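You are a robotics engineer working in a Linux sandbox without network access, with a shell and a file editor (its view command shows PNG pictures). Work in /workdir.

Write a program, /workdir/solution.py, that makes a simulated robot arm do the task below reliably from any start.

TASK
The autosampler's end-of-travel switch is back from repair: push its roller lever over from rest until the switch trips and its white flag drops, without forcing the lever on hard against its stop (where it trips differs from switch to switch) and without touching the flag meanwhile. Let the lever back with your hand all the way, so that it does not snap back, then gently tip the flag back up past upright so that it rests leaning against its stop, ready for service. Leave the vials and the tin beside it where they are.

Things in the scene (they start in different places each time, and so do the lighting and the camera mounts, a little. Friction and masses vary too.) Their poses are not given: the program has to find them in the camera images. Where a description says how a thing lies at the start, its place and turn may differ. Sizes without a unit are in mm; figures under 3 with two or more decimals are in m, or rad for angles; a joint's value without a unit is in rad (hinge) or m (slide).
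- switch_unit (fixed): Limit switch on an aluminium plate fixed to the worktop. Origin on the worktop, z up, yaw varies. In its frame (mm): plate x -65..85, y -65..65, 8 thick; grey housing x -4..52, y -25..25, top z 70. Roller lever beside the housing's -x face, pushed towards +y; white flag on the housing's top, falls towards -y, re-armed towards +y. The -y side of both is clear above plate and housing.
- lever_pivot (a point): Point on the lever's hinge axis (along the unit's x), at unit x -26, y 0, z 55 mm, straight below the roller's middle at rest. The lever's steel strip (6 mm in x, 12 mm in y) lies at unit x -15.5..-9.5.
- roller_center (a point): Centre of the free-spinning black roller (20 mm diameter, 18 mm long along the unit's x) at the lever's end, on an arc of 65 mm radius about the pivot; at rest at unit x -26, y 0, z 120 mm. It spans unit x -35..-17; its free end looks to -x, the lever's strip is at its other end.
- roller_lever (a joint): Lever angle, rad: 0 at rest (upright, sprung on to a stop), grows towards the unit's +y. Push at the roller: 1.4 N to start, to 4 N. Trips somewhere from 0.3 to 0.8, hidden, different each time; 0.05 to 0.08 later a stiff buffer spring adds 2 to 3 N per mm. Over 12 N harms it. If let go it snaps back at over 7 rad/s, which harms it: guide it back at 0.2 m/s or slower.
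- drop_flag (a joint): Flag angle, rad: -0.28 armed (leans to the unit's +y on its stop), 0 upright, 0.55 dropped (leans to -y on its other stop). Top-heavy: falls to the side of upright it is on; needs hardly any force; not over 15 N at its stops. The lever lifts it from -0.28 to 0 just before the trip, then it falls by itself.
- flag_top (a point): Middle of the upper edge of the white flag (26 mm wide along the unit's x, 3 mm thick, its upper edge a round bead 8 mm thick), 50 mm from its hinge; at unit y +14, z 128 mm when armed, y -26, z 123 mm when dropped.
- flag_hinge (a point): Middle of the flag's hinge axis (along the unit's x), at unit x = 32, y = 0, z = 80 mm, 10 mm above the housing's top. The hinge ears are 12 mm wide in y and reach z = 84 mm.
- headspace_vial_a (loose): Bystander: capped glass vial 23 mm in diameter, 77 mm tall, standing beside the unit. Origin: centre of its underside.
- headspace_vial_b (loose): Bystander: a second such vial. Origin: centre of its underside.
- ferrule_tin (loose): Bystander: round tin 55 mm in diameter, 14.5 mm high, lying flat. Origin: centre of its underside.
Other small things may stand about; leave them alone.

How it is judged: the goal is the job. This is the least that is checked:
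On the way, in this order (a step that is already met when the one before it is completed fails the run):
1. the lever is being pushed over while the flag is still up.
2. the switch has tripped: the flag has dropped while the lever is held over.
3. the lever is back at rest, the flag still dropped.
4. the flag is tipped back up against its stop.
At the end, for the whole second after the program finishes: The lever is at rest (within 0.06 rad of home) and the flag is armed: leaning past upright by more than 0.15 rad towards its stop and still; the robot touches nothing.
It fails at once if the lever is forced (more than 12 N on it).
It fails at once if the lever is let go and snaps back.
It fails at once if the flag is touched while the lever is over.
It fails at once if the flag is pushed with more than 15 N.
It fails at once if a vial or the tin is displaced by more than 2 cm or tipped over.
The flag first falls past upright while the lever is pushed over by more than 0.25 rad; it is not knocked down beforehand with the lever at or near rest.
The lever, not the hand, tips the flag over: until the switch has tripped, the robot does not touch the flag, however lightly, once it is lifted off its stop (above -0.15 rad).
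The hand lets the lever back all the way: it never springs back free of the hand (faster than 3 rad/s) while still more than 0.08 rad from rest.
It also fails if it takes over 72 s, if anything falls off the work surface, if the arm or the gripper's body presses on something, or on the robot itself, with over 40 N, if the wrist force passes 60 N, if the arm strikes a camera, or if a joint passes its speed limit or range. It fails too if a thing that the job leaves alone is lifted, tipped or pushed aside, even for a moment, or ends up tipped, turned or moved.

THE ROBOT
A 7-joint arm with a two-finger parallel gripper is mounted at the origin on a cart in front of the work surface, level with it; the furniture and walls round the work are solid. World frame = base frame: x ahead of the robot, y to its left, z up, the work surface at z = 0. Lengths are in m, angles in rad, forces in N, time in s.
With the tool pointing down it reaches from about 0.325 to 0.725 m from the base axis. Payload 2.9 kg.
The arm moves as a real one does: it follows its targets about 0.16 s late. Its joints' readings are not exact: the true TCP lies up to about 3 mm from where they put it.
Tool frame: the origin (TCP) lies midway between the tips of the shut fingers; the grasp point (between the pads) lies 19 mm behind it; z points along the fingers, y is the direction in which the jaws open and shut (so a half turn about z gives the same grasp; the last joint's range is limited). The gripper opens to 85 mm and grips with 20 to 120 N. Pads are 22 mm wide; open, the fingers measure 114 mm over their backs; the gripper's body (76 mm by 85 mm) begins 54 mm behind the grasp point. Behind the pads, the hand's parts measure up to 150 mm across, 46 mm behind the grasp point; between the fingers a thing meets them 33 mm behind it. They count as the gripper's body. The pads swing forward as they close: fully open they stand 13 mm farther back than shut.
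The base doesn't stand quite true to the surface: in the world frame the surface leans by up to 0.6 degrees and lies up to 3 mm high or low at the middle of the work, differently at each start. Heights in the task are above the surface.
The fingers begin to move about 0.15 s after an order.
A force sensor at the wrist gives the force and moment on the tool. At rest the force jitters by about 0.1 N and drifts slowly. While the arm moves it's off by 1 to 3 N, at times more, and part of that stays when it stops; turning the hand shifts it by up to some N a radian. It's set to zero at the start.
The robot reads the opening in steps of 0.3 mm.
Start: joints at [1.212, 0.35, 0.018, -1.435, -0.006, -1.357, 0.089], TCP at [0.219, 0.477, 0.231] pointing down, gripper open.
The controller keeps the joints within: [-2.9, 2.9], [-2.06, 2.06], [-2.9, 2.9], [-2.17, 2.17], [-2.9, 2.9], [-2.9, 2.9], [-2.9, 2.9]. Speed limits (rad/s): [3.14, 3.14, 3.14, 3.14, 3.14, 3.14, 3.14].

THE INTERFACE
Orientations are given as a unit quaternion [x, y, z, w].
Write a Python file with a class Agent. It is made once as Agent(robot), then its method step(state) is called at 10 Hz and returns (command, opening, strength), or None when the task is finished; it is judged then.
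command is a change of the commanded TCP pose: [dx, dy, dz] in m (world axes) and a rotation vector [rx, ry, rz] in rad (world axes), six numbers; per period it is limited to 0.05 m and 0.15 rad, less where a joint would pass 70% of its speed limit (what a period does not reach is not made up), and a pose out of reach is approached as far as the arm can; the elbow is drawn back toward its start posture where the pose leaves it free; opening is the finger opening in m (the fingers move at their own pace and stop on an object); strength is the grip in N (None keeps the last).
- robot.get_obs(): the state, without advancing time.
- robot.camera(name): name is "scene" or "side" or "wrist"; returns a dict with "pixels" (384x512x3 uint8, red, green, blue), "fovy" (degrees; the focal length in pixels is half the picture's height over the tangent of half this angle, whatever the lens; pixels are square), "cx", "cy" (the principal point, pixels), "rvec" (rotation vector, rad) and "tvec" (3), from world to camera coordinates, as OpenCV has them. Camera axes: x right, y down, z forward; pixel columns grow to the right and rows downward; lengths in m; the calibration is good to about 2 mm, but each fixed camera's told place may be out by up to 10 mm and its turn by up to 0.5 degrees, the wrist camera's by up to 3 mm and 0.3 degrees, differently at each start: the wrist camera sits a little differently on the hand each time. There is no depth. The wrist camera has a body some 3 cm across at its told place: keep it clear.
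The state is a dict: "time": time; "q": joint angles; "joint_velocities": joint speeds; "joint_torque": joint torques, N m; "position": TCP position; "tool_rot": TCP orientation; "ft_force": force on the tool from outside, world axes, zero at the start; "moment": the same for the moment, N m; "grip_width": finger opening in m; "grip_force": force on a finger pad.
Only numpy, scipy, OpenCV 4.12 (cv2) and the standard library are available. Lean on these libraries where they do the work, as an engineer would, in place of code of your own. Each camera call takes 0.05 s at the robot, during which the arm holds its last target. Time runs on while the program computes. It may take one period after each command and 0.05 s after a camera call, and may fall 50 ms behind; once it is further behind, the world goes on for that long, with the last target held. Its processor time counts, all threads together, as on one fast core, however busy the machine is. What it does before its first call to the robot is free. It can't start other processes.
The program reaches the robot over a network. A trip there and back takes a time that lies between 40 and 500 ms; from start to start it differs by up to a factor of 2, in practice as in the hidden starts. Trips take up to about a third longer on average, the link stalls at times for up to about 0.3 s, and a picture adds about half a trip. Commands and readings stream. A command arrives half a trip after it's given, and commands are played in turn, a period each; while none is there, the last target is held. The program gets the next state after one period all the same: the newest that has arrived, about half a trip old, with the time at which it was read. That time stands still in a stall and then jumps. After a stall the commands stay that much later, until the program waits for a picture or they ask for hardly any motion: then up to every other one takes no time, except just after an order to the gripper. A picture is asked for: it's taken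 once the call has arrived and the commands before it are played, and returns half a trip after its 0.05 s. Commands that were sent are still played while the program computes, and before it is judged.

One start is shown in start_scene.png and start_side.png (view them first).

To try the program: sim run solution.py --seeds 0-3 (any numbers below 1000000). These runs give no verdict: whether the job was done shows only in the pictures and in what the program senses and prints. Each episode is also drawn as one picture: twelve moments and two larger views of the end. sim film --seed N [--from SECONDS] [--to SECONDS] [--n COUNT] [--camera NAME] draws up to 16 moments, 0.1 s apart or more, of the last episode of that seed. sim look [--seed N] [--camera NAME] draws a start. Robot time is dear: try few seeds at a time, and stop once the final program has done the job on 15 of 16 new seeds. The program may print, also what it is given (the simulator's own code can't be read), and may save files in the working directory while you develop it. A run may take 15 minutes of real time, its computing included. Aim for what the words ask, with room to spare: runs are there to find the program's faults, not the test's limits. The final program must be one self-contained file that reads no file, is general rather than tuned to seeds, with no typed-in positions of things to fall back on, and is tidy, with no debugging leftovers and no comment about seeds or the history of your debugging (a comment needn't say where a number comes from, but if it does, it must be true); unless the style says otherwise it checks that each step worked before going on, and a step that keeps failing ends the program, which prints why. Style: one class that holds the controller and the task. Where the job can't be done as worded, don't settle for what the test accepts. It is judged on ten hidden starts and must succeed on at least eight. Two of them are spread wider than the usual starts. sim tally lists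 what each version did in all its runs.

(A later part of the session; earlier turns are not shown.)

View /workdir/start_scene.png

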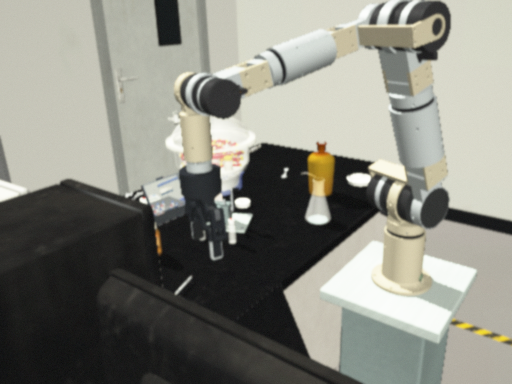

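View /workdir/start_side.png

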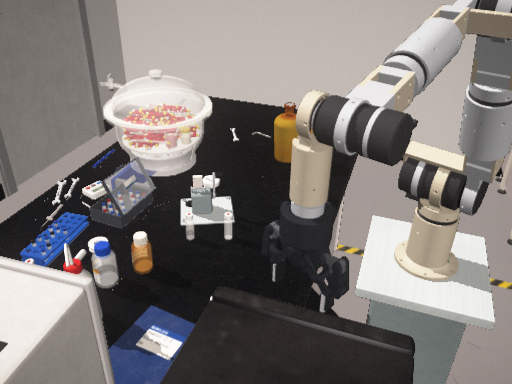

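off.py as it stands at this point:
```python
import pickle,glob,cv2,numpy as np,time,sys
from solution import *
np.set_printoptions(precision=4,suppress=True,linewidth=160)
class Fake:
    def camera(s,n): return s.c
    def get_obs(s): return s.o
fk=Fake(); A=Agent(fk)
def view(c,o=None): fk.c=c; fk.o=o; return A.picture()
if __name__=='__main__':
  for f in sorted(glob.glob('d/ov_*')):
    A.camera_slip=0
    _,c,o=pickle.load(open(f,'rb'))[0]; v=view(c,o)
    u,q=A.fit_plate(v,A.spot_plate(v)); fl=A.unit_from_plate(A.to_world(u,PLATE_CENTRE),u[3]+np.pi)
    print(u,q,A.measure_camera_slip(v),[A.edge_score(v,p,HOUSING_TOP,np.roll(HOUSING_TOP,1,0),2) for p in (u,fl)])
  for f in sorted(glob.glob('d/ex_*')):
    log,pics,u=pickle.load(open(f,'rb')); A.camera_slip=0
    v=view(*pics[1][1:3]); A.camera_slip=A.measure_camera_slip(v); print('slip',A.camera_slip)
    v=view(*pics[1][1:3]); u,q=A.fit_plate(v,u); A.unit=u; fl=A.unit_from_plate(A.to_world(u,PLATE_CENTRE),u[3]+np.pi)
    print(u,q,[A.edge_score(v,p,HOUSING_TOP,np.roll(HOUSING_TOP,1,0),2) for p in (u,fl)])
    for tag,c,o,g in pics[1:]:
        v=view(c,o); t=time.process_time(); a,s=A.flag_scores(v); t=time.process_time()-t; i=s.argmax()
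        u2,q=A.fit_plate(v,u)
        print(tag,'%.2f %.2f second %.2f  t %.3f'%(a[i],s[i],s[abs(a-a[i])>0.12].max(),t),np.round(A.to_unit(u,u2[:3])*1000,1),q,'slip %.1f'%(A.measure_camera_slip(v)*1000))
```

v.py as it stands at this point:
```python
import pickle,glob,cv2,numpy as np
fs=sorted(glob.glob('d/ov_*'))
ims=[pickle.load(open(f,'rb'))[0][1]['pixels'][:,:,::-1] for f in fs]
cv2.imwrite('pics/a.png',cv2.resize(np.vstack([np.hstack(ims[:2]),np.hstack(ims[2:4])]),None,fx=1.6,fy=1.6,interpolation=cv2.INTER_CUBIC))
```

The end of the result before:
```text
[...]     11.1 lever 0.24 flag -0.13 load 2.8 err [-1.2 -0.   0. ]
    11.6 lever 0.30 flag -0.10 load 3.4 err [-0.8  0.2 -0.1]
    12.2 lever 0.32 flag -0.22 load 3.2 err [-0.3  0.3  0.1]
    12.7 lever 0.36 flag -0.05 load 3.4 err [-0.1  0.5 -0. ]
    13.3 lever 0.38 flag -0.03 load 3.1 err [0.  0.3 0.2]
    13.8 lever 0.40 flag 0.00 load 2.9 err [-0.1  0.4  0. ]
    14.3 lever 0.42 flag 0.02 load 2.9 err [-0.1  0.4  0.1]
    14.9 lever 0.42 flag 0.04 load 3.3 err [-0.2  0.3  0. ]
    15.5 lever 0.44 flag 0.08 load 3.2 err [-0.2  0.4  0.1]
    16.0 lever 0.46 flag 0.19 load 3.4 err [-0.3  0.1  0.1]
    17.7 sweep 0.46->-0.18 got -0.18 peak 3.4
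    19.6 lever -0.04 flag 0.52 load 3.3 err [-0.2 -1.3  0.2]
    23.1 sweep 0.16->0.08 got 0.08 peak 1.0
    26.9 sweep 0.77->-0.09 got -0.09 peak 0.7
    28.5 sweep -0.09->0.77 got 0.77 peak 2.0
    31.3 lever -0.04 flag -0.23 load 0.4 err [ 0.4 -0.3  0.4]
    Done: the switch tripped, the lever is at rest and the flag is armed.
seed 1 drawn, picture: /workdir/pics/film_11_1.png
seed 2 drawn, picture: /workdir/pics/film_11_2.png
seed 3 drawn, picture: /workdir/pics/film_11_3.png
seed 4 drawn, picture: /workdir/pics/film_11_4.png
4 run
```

```bash
cd /workdir; cat > v4.py <<'E'
from off import *
np.set_printoptions(precision=1,suppress=True,linewidth=150)
fs=sorted(glob.glob('d/run_*'))
for k,(t0,t1) in ((3,(7.5,12)),(3,(15.8,19.5)),(0,(9,13))):
    log,pics,u,sl=pickle.load(open(fs[k],'rb')); print(k)
    for st,g in log:
        if t0<st['time']<t1: print('%.2f'%st['time'],A.to_unit(u,st['position'])*1000,A.to_unit(u,g)*1000,Rotation.from_euler('z',-u[3]).apply(st['ft_force']))
log,pics,u,sl=pickle.load(open(fs[2],'rb'))
sel=pics[1:3]+pics[5:6]+pics[9:10]+pics[12:17]
log,pics,u,sl=pickle.load(open(fs[3],'rb'))
sel+=pics[2:3]+pics[-2:]
ims=[cv2.putText(p[1]['pixels'][:,:,::-1].copy(),p[0],(5,20),0,0.7,(0,255,0),2) for p in sel]
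cv2.imwrite('pics/a.png',np.vstack([np.hstack(ims[i:i+4]) for i in range(0,12,4)]))
E
python3 v4.py
```

View /workdir/pics/a.png

```text
3
7.56 [-36.  -28.7 184.4] [-31.  -43.5 165.1] [ 0.3 -0.9 -0.8]
7.66 [-32.9 -35.7 178.9] [-31.  -43.5 165.1] [-0.7 -0.9 -0.5]
7.77 [-28.7 -38.7 173.8] [-31.  -43.5 165.1] [ 0.3 -0.3 -0.8]
7.87 [-28.6 -41.6 171.8] [-31.  -43.5 165.1] [-0.  -0.6 -0.2]
7.96 [-28.9 -43.2 170.5] [-31.  -43.5 165.1] [-0.1 -0.3 -0.2]
8.07 [-29.3 -44.1 169.5] [-31.  -43.5 165.1] [ 0.  -0.4 -0.3]
8.39 [-30.4 -45.1 168.6] [-31.  -43.5 163.9] [-0.2 -0.6 -0.2]
8.49 [-30.7 -45.3 168.2] [-31.  -43.5 160.7] [-0.1 -0.6 -0.3]
8.59 [-31.  -44.5 166.2] [-31.  -43.5 155.8] [ 0.2 -0.2 -0.5]
8.69 [-31.1 -44.  164.3] [-31.  -43.5 149.6] [ 0.1 -0.1 -0.2]
8.78 [-31.1 -43.9 161.9] [-31.  -43.5 142.6] [-0.2 -0.1 -0.2]
8.88 [-31.1 -43.9 158. ] [-31.  -43.5 135.2] [-0.1 -0.6 -0.3]
8.99 [-31.1 -43.8 152.2] [-31.  -43.5 127.8] [ 0.4 -0.6 -0.2]
9.08 [-30.9 -43.7 146.4] [-31.  -43.5 120.8] [ 0.3  0.2 -0.4]
9.18 [-30.6 -43.4 139.3] [-31.  -43.5 114.6] [ 0.2 -0.5 -0.2]
9.29 [-30.2 -43.1 131.3] [-31.  -43.5 109.7] [-0.4 -0.3 -0.1]
9.39 [-30.1 -43.  124.2] [-31.  -43.5 106.4] [-0.3 -0.5 -0.5]
9.49 [-31.  -43.7 117.8] [-31.  -43.5 105.3] [-0.  -0.5  0. ]
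9.58 [-31.5 -44.1 112.9] [-31.  -43.5 105.3] [-0.3 -0.5 -0.1]
9.69 [-31.5 -44.1 108.5] [-31.  -43.5 105.3] [-0.1 -0.5 -0.2]
9.78 [-31.4 -44.  106.3] [-31.  -43.5 105.3] [-0.1 -0.3 -0.3]
9.88 [-31.2 -43.9 105.3] [-31.  -43.5 105.3] [ 0.  -0.5 -0.2]
9.99 [-31.1 -43.8 105. ] [-31.  -43.5 105.3] [-0.1 -0.3 -0.4]
10.08 [-31.1 -43.8 104.9] [-31.  -43.5 105.3] [-0.1 -0.3 -0.3]
10.41 [-31.1 -43.8 104.8] [-31.  -42.8 105.4] [-0.  -0.4 -0.2]
10.52 [-31.1 -43.8 104.8] [-31.  -40.9 105.7] [-0.1 -0.4 -0.2]
10.61 [-31.  -43.7 104.8] [-31.  -38.2 106. ] [-0.  -0.3 -0.3]
10.72 [-30.7 -43.2 104.8] [-31.  -34.8 106.3] [ 0.2 -0.6 -0.4]
10.82 [-30.9 -41.6 104. ] [-31.  -31.2 106.3] [ 0.  -0.3 -0. ]
10.92 [-30.9 -39.1 103.1] [-31.  -27.5 106.2] [-0.1 -0.6 -0.5]
11.01 [-31.  -36.5 103.8] [-31.  -24.2 105.9] [ 0.3 -0.4 -0.4]
11.12 [-31.2 -33.9 105.3] [-31.  -21.5 105.5] [ 0.7 -1.8  0.2]
11.21 [-31.3 -32.3 106. ] [-31.  -19.6 105.2] [ 1.9 -1.9  0.4]
11.32 [-32.  -29.  106.1] [-31.  -18.9 105. ] [ 1.2 -2.   0.1]
11.41 [-32.  -25.4 105.7] [-31.  -16.4 104.5] [ 1.  -1.8  0.3]
11.51 [-32.  -22.3 105.4] [-31.  -16.4 104.5] [ 0.3 -1.9  0.2]
11.61 [-32.  -20.4 105.1] [-31.  -16.4 104.5] [-0.  -2.2  0.4]
11.71 [-32.  -18.2 104.7] [-31.  -13.9 103.8] [-0.2 -2.   0.6]
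3
15.81 [-30.8   0.7  97.7] [-31.    2.7  96.4] [-2.5 -3.7  1. ]
15.91 [-30.8   1.7  97.2] [-31.    4.9  95. ] [-2.5 -3.5  0.9]
16.23 [-30.8   2.7  96.6] [-31.    4.9  95. ] [-2.4 -3.8  1.2]
16.33 [-30.8   2.9  96.6] [-31.    4.9  95. ] [-2.3 -4.   1.2]
16.43 [-30.9   3.8  96. ] [-31.    7.   93.5] [-2.8 -3.6  1.3]
16.76 [-30.8   4.8  95.5] [-31.    7.   93.5] [-2.6 -3.7  1.1]
16.86 [-30.8   5.   95.4] [-31.    7.   93.5] [-2.7 -3.8  1.1]
16.95 [-30.8   5.9  94.9] [-31.    9.   91.9] [-2.8 -3.4  1.3]
17.27 [-30.9   7.   93.9] [-31.    9.   91.9] [-2.4 -3.8  1.1]
17.38 [-30.9   7.2  93.5] [-31.    9.   91.9] [-2.3 -3.9  1.5]
17.48 [-30.9   8.2  92.6] [-31.   11.   90.2] [-2.4 -3.8  1.2]
17.80 [-30.9   9.1  91.8] [-31.   11.   90.2] [-2.1 -3.8  1.5]
17.90 [-30.9   9.2  91.7] [-31.   11.   90.2] [-2.2 -4.1  1.5]
18.00 [-31.   10.1  91. ] [-31.   10.8  90.4] [-1.9 -4.2  1.5]
18.32 [-31.   10.8  90.3] [-31.   10.1  91. ] [-1.8 -5.2  2.1]
18.43 [-31.   10.7  90.3] [-31.    8.9  91.9] [-1.8 -5.2  2. ]
18.52 [-31.   10.7  90.3] [-31.    7.4  93.2] [-1.8 -5.3  2. ]
18.62 [-31.   10.7  90.3] [-31.    5.4  94.6] [-1.6 -5.2  1.9]
18.73 [-31.   10.6  90.3] [-31.    3.1  96.1] [-0.5 -4.6  1.7]
18.82 [-31.1   9.4  90.7] [-31.    0.5  97.7] [ 0.1 -3.8  1.2]
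18.92 [-31.1   7.2  92.1] [-31.   -2.5  99.3] [ 0.3 -3.8  1.6]
19.02 [-31.1   4.9  93.4] [-31.   -5.7 100.8] [ 0.4 -3.7  1.3]
19.12 [-31.1   2.7  94.7] [-31.   -9.1 102.2] [ 0.4 -3.3  1.2]
19.22 [-31.1   0.   96.3] [-31.  -12.7 103.4] [ 0.5 -3.2  1. ]
19.32 [-31.1  -3.1  98.4] [-31.  -16.3 104.4] [ 0.8 -3.3  0.9]
19.43 [-31.   -6.6 100.5] [-31.  -20.  105.2] [ 0.3 -3.   1.1]
0
9.10 [-31.4 -41.9 104.9] [-31.  -43.5 105.3] [0.4 0.2 1. ]
9.19 [-31.5 -41.9 104.6] [-31.  -43.5 105.3] [0.3 0.2 1.1]
9.55 [-31.3 -42.4 104.4] [-31.  -42.8 105.4] [-0.3 -0.1  4.8]
9.65 [-31.4 -42.7 104.3] [-31.  -40.9 105.7] [-0.3 -0.3  5. ]
9.75 [-31.5 -43.2 104.3] [-31.  -38.2 106. ] [-0.2 -0.2  5.3]
9.85 [-31.5 -44.1 104.3] [-31.  -34.8 106.3] [-0.2 -0.7  4.5]
9.94 [-31.5 -43.2 104.3] [-31.  -31.2 106.3] [-0.1 -0.1  6.3]
10.04 [-31.7 -42.9 104.3] [-31.  -27.5 106.2] [ 0.3 -0.9  6.6]
10.14 [-32.1 -41.2 104.4] [-31.  -24.2 105.9] [ 0.9 -0.6  9.1]
10.24 [-32.1 -38.5 104.7] [-31.  -21.5 105.5] [ 0.9 -0.4  8.8]
10.35 [-32.1 -34.5 104.9] [-31.  -19.6 105.2] [ 1.4 -0.9  5.7]
10.45 [-32.2 -30.7 104.8] [-31.  -18.9 105. ] [ 2.2 -1.3  1.7]
10.54 [-32.3 -27.3 105.5] [-31.  -16.4 104.5] [ 0.8 -1.5  1.6]
10.65 [-32.2 -23.4 105.4] [-31.  -16.4 104.5] [ 0.2 -1.8  1.4]
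10.73 [-32.2 -21.4 105.2] [-31.  -16.4 104.5] [-0.1 -2.   1.3]
10.84 [-32.2 -19.  104.9] [-31.  -13.9 103.8] [-0.1 -2.1  1.6]
11.18 [-32.2 -16.2 104.4] [-31.  -13.9 103.8] [-0.2 -1.9  1.7]
11.29 [-32.1 -16.1 104.4] [-31.  -13.9 103.8] [-0.6 -1.8  1.8]
11.38 [-32.  -15.3 104.2] [-31.  -12.6 103.4] [-1.8 -1.6  2. ]
11.73 [-31.6 -13.5 103.8] [-31.  -12.6 103.4] [-1.9 -1.9  1.7]
11.82 [-31.6 -13.5 103.8] [-31.  -12.6 103.4] [-2.  -2.   1.8]
11.93 [-31.4 -13.2 103.9] [-31.  -10.2 102.6] [-2.  -2.   1.9]
12.28 [-31.2 -12.2 103.5] [-31.  -10.2 102.6] [-2.1 -1.9  1.8]
12.38 [-31.3 -12.1 103.4] [-31.  -10.2 102.6] [-2.  -2.1  2. ]
12.48 [-31.3 -11.3 103. ] [-31.   -8.9 102.2] [-1.8 -2.   1.5]
12.82 [-30.9  -9.7 102.7] [-31.   -8.9 102.2] [-2.1 -2.1  2. ]
12.93 [-30.9  -9.7 102.7] [-31.   -8.9 102.2] [-2.4 -2.2  2. ]
```

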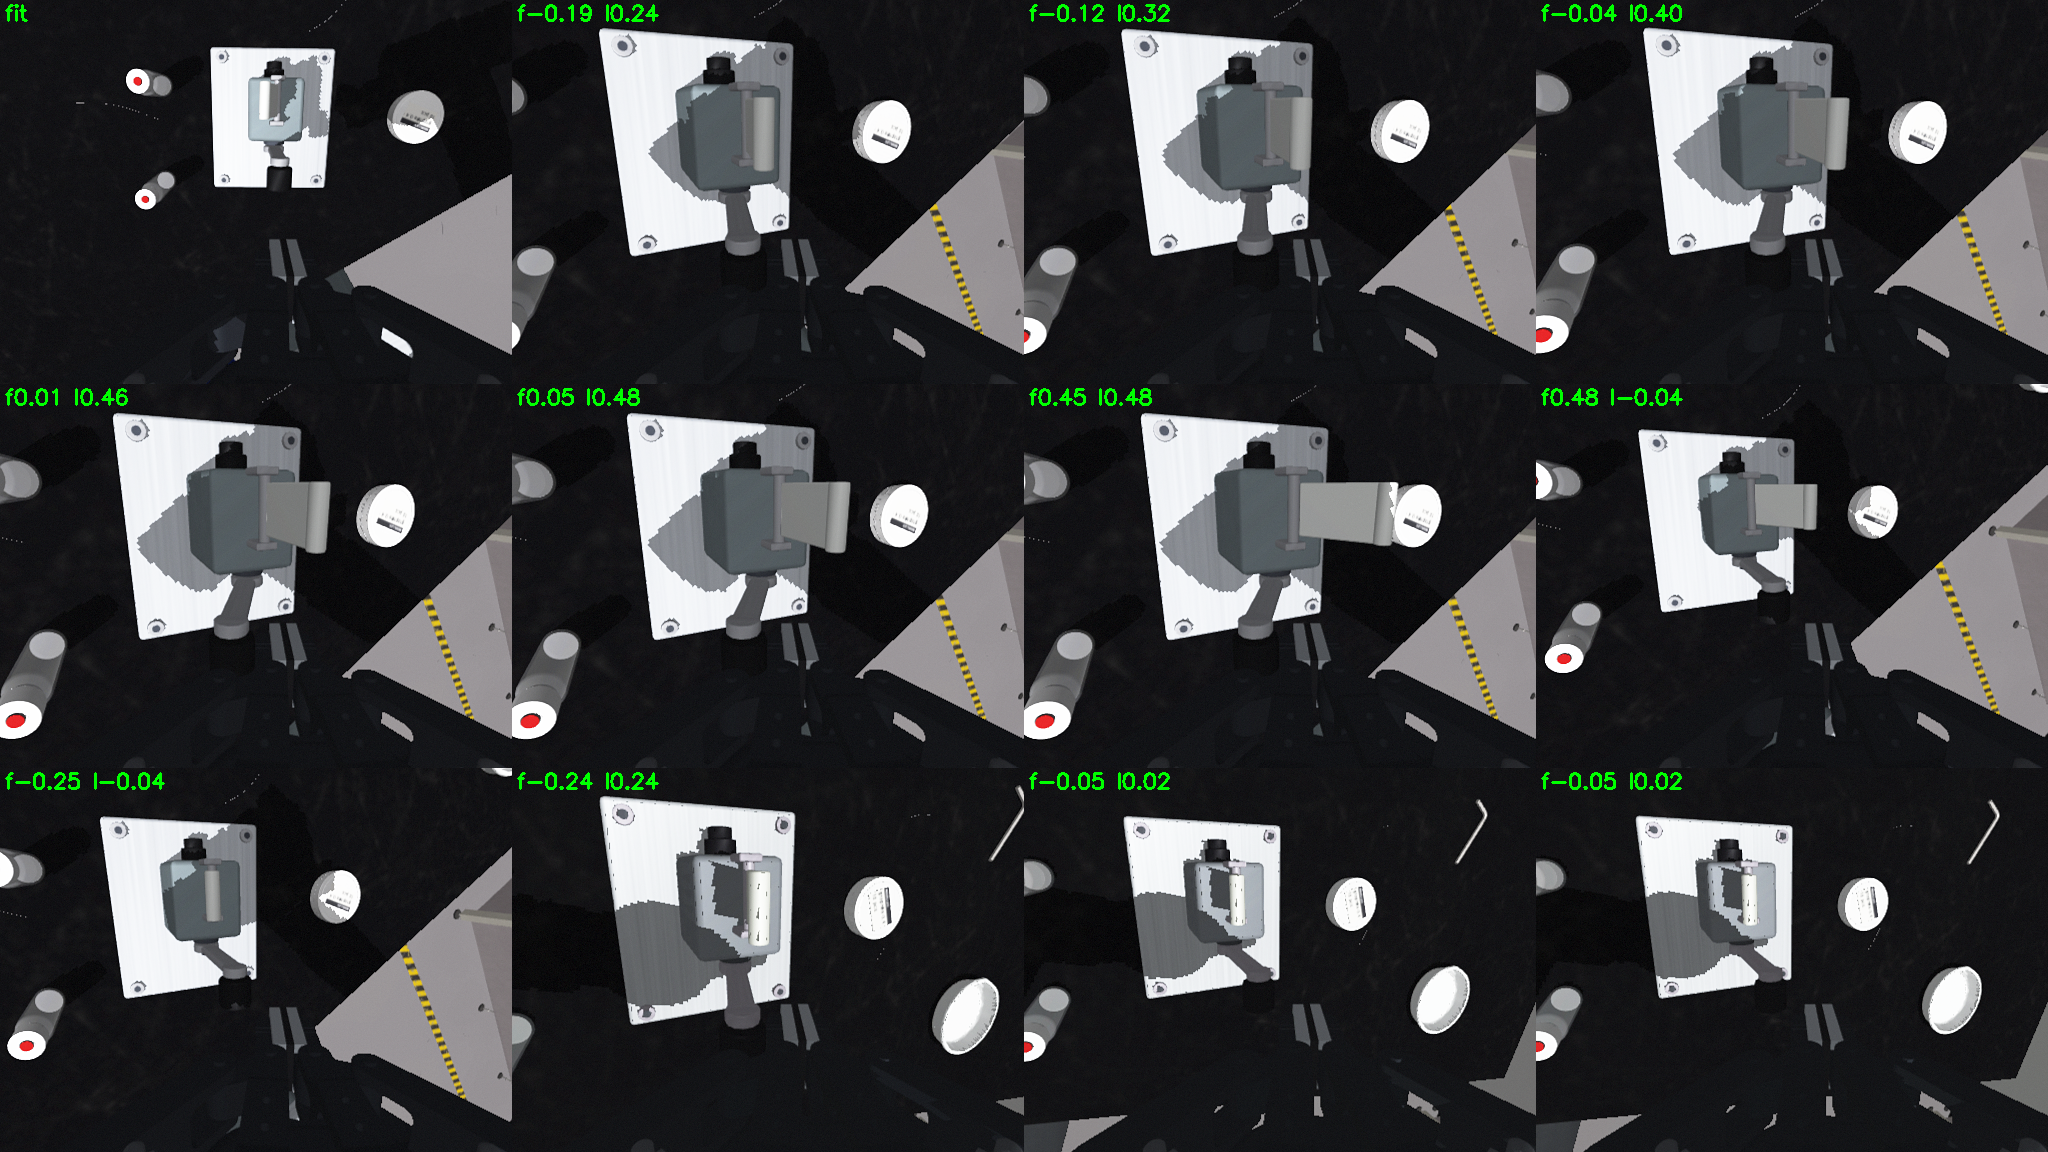

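```bash
cd /workdir; cat > est.py <<'E'
from off import *
def load_all():
    D=[]
    for f,sl in zip(sorted(glob.glob('d/ex_*')),(-.0004,-.0032)):
        log,pics,u=pickle.load(open(f,'rb')); A.camera_slip=sl
        u,q=A.fit_plate(view(*pics[1][1:3]),u)
        D.append([(t,view(c,o),u) for t,c,o,g in pics[4:] if t[0]!='r' and t!='trim'])
    for f in sorted(glob.glob('d/run_*')):
        log,pics,u,sl=pickle.load(open(f,'rb')); A.camera_slip=sl
        D.append([(t,view(c,o),u) for t,c,o in pics if t!='fit'])
    return D
def scores(self,view,unit):
    angles = np.arange(FLAG_ARMED - 0.1, FLAG_DROPPED + 0.1, 0.01)
    beads = self.bead_centre(angles)
    outward = np.cross([1, 0, 0], self.to_unit(unit, view["eye"]) - beads)
    outward *= BEAD_RADIUS / np.linalg.norm(outward, axis=1, keepdims=True)
    def edge(a,b,slack):
        return self.edge_score(view,unit,*(beads+[x*FLAG_HALF,0,0]+y*outward for x,y in (a,b)),slack)
    far=edge((-1,1),(1,1),1); near=edge((-1,-1),(1,-1),1)
    ends=sum(edge((s,-1),(s,1),2) for s in (-1,1))/2
    bey=sum(edge((s,1.3),(s,2.8),2) for s in (-1,1))/2
    cont=sum(edge((s*1.2,1),(s*1.7,1),1) for s in (-1,1))/2
    return angles,far+near+2*ends-bey-cont
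if __name__=='__main__':
  tiles=[]
  for k,run in enumerate(load_all()):
    print('run',k); row=[]
    for t,v,u in run:
        u2,q=A.fit_plate(v,u)
        a,s=scores(A,v,u2); i=s.argmax(); m=abs(a-a[i])>0.12; j=np.where(m,s,-9).argmax()
        print('  %-14s %5.2f (%.2f) 2nd %5.2f (%.2f)'%(t,a[i],s[i],a[j],s[j]),q,np.round(A.to_unit(u,u2[:3])*1000,1))
        im=cv2.cvtColor(v['grey'].astype(np.uint8),8); b=A.bead_centre(a[i])
        for p in A.project(v,A.to_world(u2,b+np.array([[.013,0,0],[-.013,0,0]]))): cv2.circle(im,tuple(np.int32(np.round(p))),2,(0,0,255),-1)
        row.append(im[75:195,190:390])
    tiles+=row
  tiles+=[tiles[0]*0]*(-len(tiles)%10)
  cv2.imwrite('pics/a.png',np.vstack([np.hstack(tiles[i:i+10]) for i in range(0,len(tiles),10)]))
E
python3 est.py
```

View /workdir/pics/a.png

```text
run 0
  pre            -0.25 (2.75) 2nd -0.08 (1.41) 0.93 [ 0.2 -0.7 -1. ]
  th0.120        -0.27 (1.78) 2nd -0.13 (1.62) 0.94 [-0.1 -0.8 -1. ]
  th0.145        -0.09 (2.41) 2nd -0.27 (1.63) 0.84 [-0.1 -0.8 -0.7]
  th0.170        -0.06 (2.82) 2nd -0.24 (1.29) 0.84 [-0.2 -0.8 -0.7]
  th0.195        -0.04 (3.10) 2nd  0.11 (0.99) 0.84 [-0.2 -0.9 -0.9]
  th0.220        -0.02 (3.31) 2nd -0.33 (1.09) 0.82 [-0.2 -0.8 -1. ]
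  th0.245         0.00 (3.27) 2nd -0.34 (1.29) 0.85 [-0.2 -0.8 -0.8]
  th0.270         0.03 (3.28) 2nd -0.11 (1.08) 0.86 [-0.2 -0.9 -0.7]
  th0.295         0.15 (3.27) 2nd -0.04 (1.52) 0.85 [-0.2 -0.8 -0.9]
  th0.320         0.51 (2.97) 2nd  0.63 (1.82) 0.86 [-0.2 -0.8 -0.9]
  th0.345         0.50 (2.79) 2nd  0.62 (1.78) 0.86 [-0.3 -0.8 -0.8]
  post            0.52 (3.37) 2nd  0.28 (1.49) 0.85 [ 0.  -0.8 -0.6]
  post_up         0.53 (3.38) 2nd -0.06 (1.47) 0.85 [-0.1 -0.1 -0.7]
  end            -0.23 (2.78) 2nd -0.06 (1.12) 0.94 [-0.1 -0.2 -0.8]
run 1
  pre            -0.24 (2.70) 2nd -0.08 (1.61) 0.94 [-0.7 -1.  -0.1]
  th0.120        -0.21 (2.63) 2nd -0.33 (1.10) 0.94 [-0.9 -1.2 -0.2]
  th0.145        -0.19 (1.87) 2nd -0.32 (1.21) 0.94 [-0.9 -1.1 -0.1]
  th0.170        -0.16 (1.69) 2nd -0.32 (1.34) 0.95 [-0.9 -1.  -0.1]
  th0.195        -0.17 (2.31) 2nd -0.33 (1.50) 0.84 [-0.9 -1.2  0.1]
  th0.220        -0.15 (2.40) 2nd -0.31 (1.23) 0.84 [-0.9 -1.1  0.2]
  th0.245        -0.13 (2.74) 2nd  0.01 (0.99) 0.84 [-0.9 -1.1  0.2]
  th0.270        -0.12 (3.06) 2nd  0.04 (0.98) 0.84 [-1.  -1.   0.3]
  th0.295        -0.09 (3.25) 2nd -0.21 (1.05) 0.83 [-1.  -1.1 -0. ]
  th0.320        -0.07 (3.19) 2nd -0.19 (1.10) 0.84 [-1.  -1.1  0. ]
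  th0.345        -0.04 (3.17) 2nd -0.16 (1.31) 0.85 [-1.  -1.1 -0. ]
  th0.370        -0.02 (3.20) 2nd -0.14 (1.44) 0.84 [-1.  -1.1  0. ]
  th0.395         0.00 (3.22) 2nd -0.12 (1.35) 0.86 [-1.  -1.   0.2]
  th0.420         0.03 (3.15) 2nd -0.09 (1.37) 0.85 [-1.1 -1.   0.2]
  th0.445         0.44 (2.38) 2nd  0.58 (2.08) 0.83 [-1.1 -1.1  0.2]
  th0.470         0.44 (2.35) 2nd  0.59 (2.07) 0.82 [-1.1 -1.1  0.4]
  th0.495         0.45 (2.28) 2nd  0.57 (2.09) 0.82 [-1.1 -1.   0.3]
  th0.520         0.45 (2.33) 2nd  0.58 (2.07) 0.82 [-1.1 -1.1  0.3]
  post            0.52 (3.30) 2nd  0.64 (1.72) 0.85 [-0.6 -1.1  0. ]
  post_up         0.52 (3.46) 2nd  0.64 (1.56) 0.86 [-0.5 -0.4  0.1]
  end            -0.23 (2.94) 2nd -0.10 (1.28) 0.93 [-0.6 -0.3 -0.2]
run 2
  f-0.13 l0.24   -0.17 (2.60) 2nd -0.29 (1.17) 0.94 [-0.5 -2.1  0.2]
  f-0.10 l0.30   -0.29 (1.83) 2nd -0.13 (1.62) 0.94 [-0.5 -2.1  0.2]
  f-0.22 l0.32   -0.11 (2.39) 2nd -0.29 (1.94) 0.83 [-0.5 -2.2  0.2]
  f-0.05 l0.36   -0.08 (2.78) 2nd -0.25 (1.27) 0.83 [-0.6 -2.2  0.3]
  f-0.03 l0.38   -0.06 (3.12) 2nd -0.23 (1.08) 0.82 [-0.6 -2.2  0.4]
  f0.00 l0.40    -0.03 (3.28) 2nd  0.17 (1.19) 0.83 [-0.6 -2.1  0.1]
  f0.02 l0.42    -0.02 (3.26) 2nd  0.15 (1.24) 0.84 [-0.6 -2.1  0.3]
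  f0.04 l0.42     0.01 (3.26) 2nd -0.30 (1.26) 0.85 [-0.6 -2.1  0.2]
  f0.08 l0.44     0.05 (3.17) 2nd -0.34 (1.36) 0.83 [-0.6 -2.1  0.2]
  f0.19 l0.46     0.43 (2.53) 2nd  0.55 (2.28) 0.83 [-0.7 -2.2  0.1]
  f0.52 l-0.04    0.51 (3.51) 2nd  0.39 (1.46) 0.86 [-0.5 -1.5 -0.1]
  f-0.23 l-0.04  -0.25 (2.74) 2nd -0.10 (1.19) 0.93 [-0.6 -1.5 -0.2]
run 3
  f-0.22 l0.24   -0.23 (2.61) 2nd  0.13 (0.98) 0.94 [-0.9 -1.3 -0. ]
  f-0.19 l0.30   -0.19 (2.74) 2nd  0.07 (0.99) 0.94 [-1.  -1.3  0. ]
  f-0.11 l0.34   -0.18 (2.04) 2nd -0.30 (1.06) 0.94 [-1.  -1.3  0.1]
  f-0.13 l0.36   -0.16 (1.73) 2nd -0.29 (1.23) 0.93 [-1.1 -1.3  0.2]
  f-0.27 l0.40   -0.14 (2.15) 2nd -0.31 (1.53) 0.83 [-1.1 -1.4  0.5]
  f-0.10 l0.42   -0.11 (2.39) 2nd -0.26 (1.12) 0.85 [-1.1 -1.3  0.3]
  f-0.07 l0.46   -0.09 (2.75) 2nd  0.07 (0.99) 0.84 [-1.1 -1.3  0.5]
  f-0.06 l0.48   -0.07 (2.90) 2nd -0.20 (1.02) 0.83 [-1.2 -1.3  0.3]
  f-0.04 l0.50   -0.06 (2.99) 2nd  0.13 (0.97) 0.82 [-1.2 -1.3  0.5]
  f-0.03 l0.54   -0.03 (3.00) 2nd -0.15 (1.01) 0.85 [-1.2 -1.3  0.2]
  f0.00 l0.56    -0.01 (2.97) 2nd -0.13 (1.16) 0.85 [-1.2 -1.3  0.2]
  f0.03 l0.58     0.01 (2.99) 2nd -0.12 (1.33) 0.85 [-1.2 -1.3  0.2]
  f0.05 l0.60     0.03 (2.97) 2nd -0.14 (1.46) 0.87 [-1.2 -1.4  0.3]
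  f0.31 l0.62     0.46 (2.49) 2nd  0.58 (2.06) 0.86 [-1.2 -1.4  0.2]
  f0.52 l-0.04    0.52 (3.34) 2nd  0.36 (1.75) 0.87 [-0.9 -0.6  0.2]
  f-0.24 l-0.04  -0.23 (2.78) 2nd -0.07 (1.09) 0.94 [-1.  -0.5 -0.4]
run 4
  f-0.19 l0.24   -0.19 (3.00) 2nd  0.12 (0.98) 0.93 [-0.1 -0.8 -0.6]
  f-0.10 l0.28   -0.15 (2.30) 2nd  0.08 (0.98) 0.94 [-0.2 -0.8 -0.6]
  f-0.12 l0.30   -0.16 (1.98) 2nd -0.28 (1.09) 0.93 [-0.2 -0.8 -0.6]
  f-0.12 l0.32   -0.11 (2.42) 2nd  0.05 (0.99) 0.93 [-0.3 -0.9 -0.2]
  f-0.11 l0.34   -0.10 (2.61) 2nd  0.08 (0.98) 0.84 [-0.3 -0.9 -0.6]
  f-0.09 l0.36   -0.08 (2.64) 2nd  0.10 (0.98) 0.84 [-0.3 -0.9 -0.4]
  f-0.06 l0.38   -0.06 (2.87) 2nd  0.10 (1.00) 0.83 [-0.3 -0.9 -0.5]
  f-0.04 l0.40   -0.05 (3.14) 2nd  0.13 (0.98) 0.83 [-0.4 -0.9 -0.5]
  f-0.02 l0.42   -0.02 (3.27) 2nd  0.16 (0.99) 0.83 [-0.4 -0.9 -0.4]
  f-0.01 l0.44   -0.01 (3.27) 2nd  0.20 (1.06) 0.85 [-0.4 -0.8 -0.4]
  f0.01 l0.46     0.02 (3.24) 2nd  0.20 (0.98) 0.85 [-0.4 -0.8 -0.3]
  f0.05 l0.48     0.06 (3.25) 2nd  0.27 (1.25) 0.84 [-0.5 -0.8 -0.4]
  f0.45 l0.48     0.44 (2.57) 2nd  0.56 (1.45) 0.85 [-0.5 -0.8 -0.4]
  f0.48 l-0.04    0.48 (3.41) 2nd  0.60 (2.00) 0.85 [-0.3 -0.3 -0.9]
  f-0.25 l-0.04  -0.24 (2.96) 2nd  0.17 (1.15) 0.92 [-0.4 -0.3 -1.3]
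run 5
  f-0.24 l0.24   -0.25 (1.98) 2nd -0.37 (1.04) 0.93 [-1.3 -0.7 -0.2]
  f-0.24 l0.28   -0.24 (1.97) 2nd -0.37 (1.02) 0.92 [-1.3 -0.7 -0.2]
  f-0.20 l0.32   -0.25 (2.05) 2nd -0.38 (0.99) 0.95 [-1.4 -0.7 -0.1]
  f-0.35 l0.36   -0.22 (1.73) 2nd -0.38 (1.17) 0.92 [-1.4 -0.7 -0.1]
  f-0.35 l0.40   -0.35 (1.59) 2nd -0.20 (0.99) 0.93 [-1.4 -0.7 -0.2]
  f-0.33 l0.44   -0.19 (1.91) 2nd -0.34 (1.86) 0.84 [-1.5 -0.8 -0.1]
  f-0.31 l0.46   -0.16 (1.84) 2nd -0.33 (1.71) 0.82 [-1.5 -0.7  0. ]
  f-0.28 l0.50   -0.12 (1.89) 2nd -0.27 (1.01) 0.83 [-1.6 -0.7 -0.2]
  f-0.25 l0.54   -0.09 (1.82) 2nd  0.08 (1.29) 0.82 [-1.6 -0.7 -0. ]
  f-0.22 l0.56   -0.05 (1.87) 2nd  0.16 (1.14) 0.81 [-1.6 -0.7 -0.1]
  f-0.18 l0.58   -0.01 (1.88) 2nd -0.20 (1.24) 0.77 [-1.6 -0.7 -0.1]
  f-0.13 l0.62    0.03 (1.42) 2nd -0.12 (1.36) 0.77 [-1.7 -0.7  0.2]
  f0.17 l0.66     0.53 (1.95) 2nd  0.39 (1.89) 0.73 [-1.8 -0.7  0.1]
  f0.47 l-0.00    0.53 (3.17) 2nd  0.38 (1.79) 0.9 [-1.   0.2 -0.5]
  f-0.05 l-0.00  -0.25 (2.01) 2nd -0.08 (1.30) 0.96 [-1.   0.3 -0.7]
  f-0.05 l0.02   -0.25 (2.05) 2nd -0.38 (1.31) 0.97 [-1.   0.3 -0.6]
  f-0.05 l0.02   -0.24 (1.94) 2nd -0.08 (1.25) 0.94 [-1.   0.3 -0.6]
```

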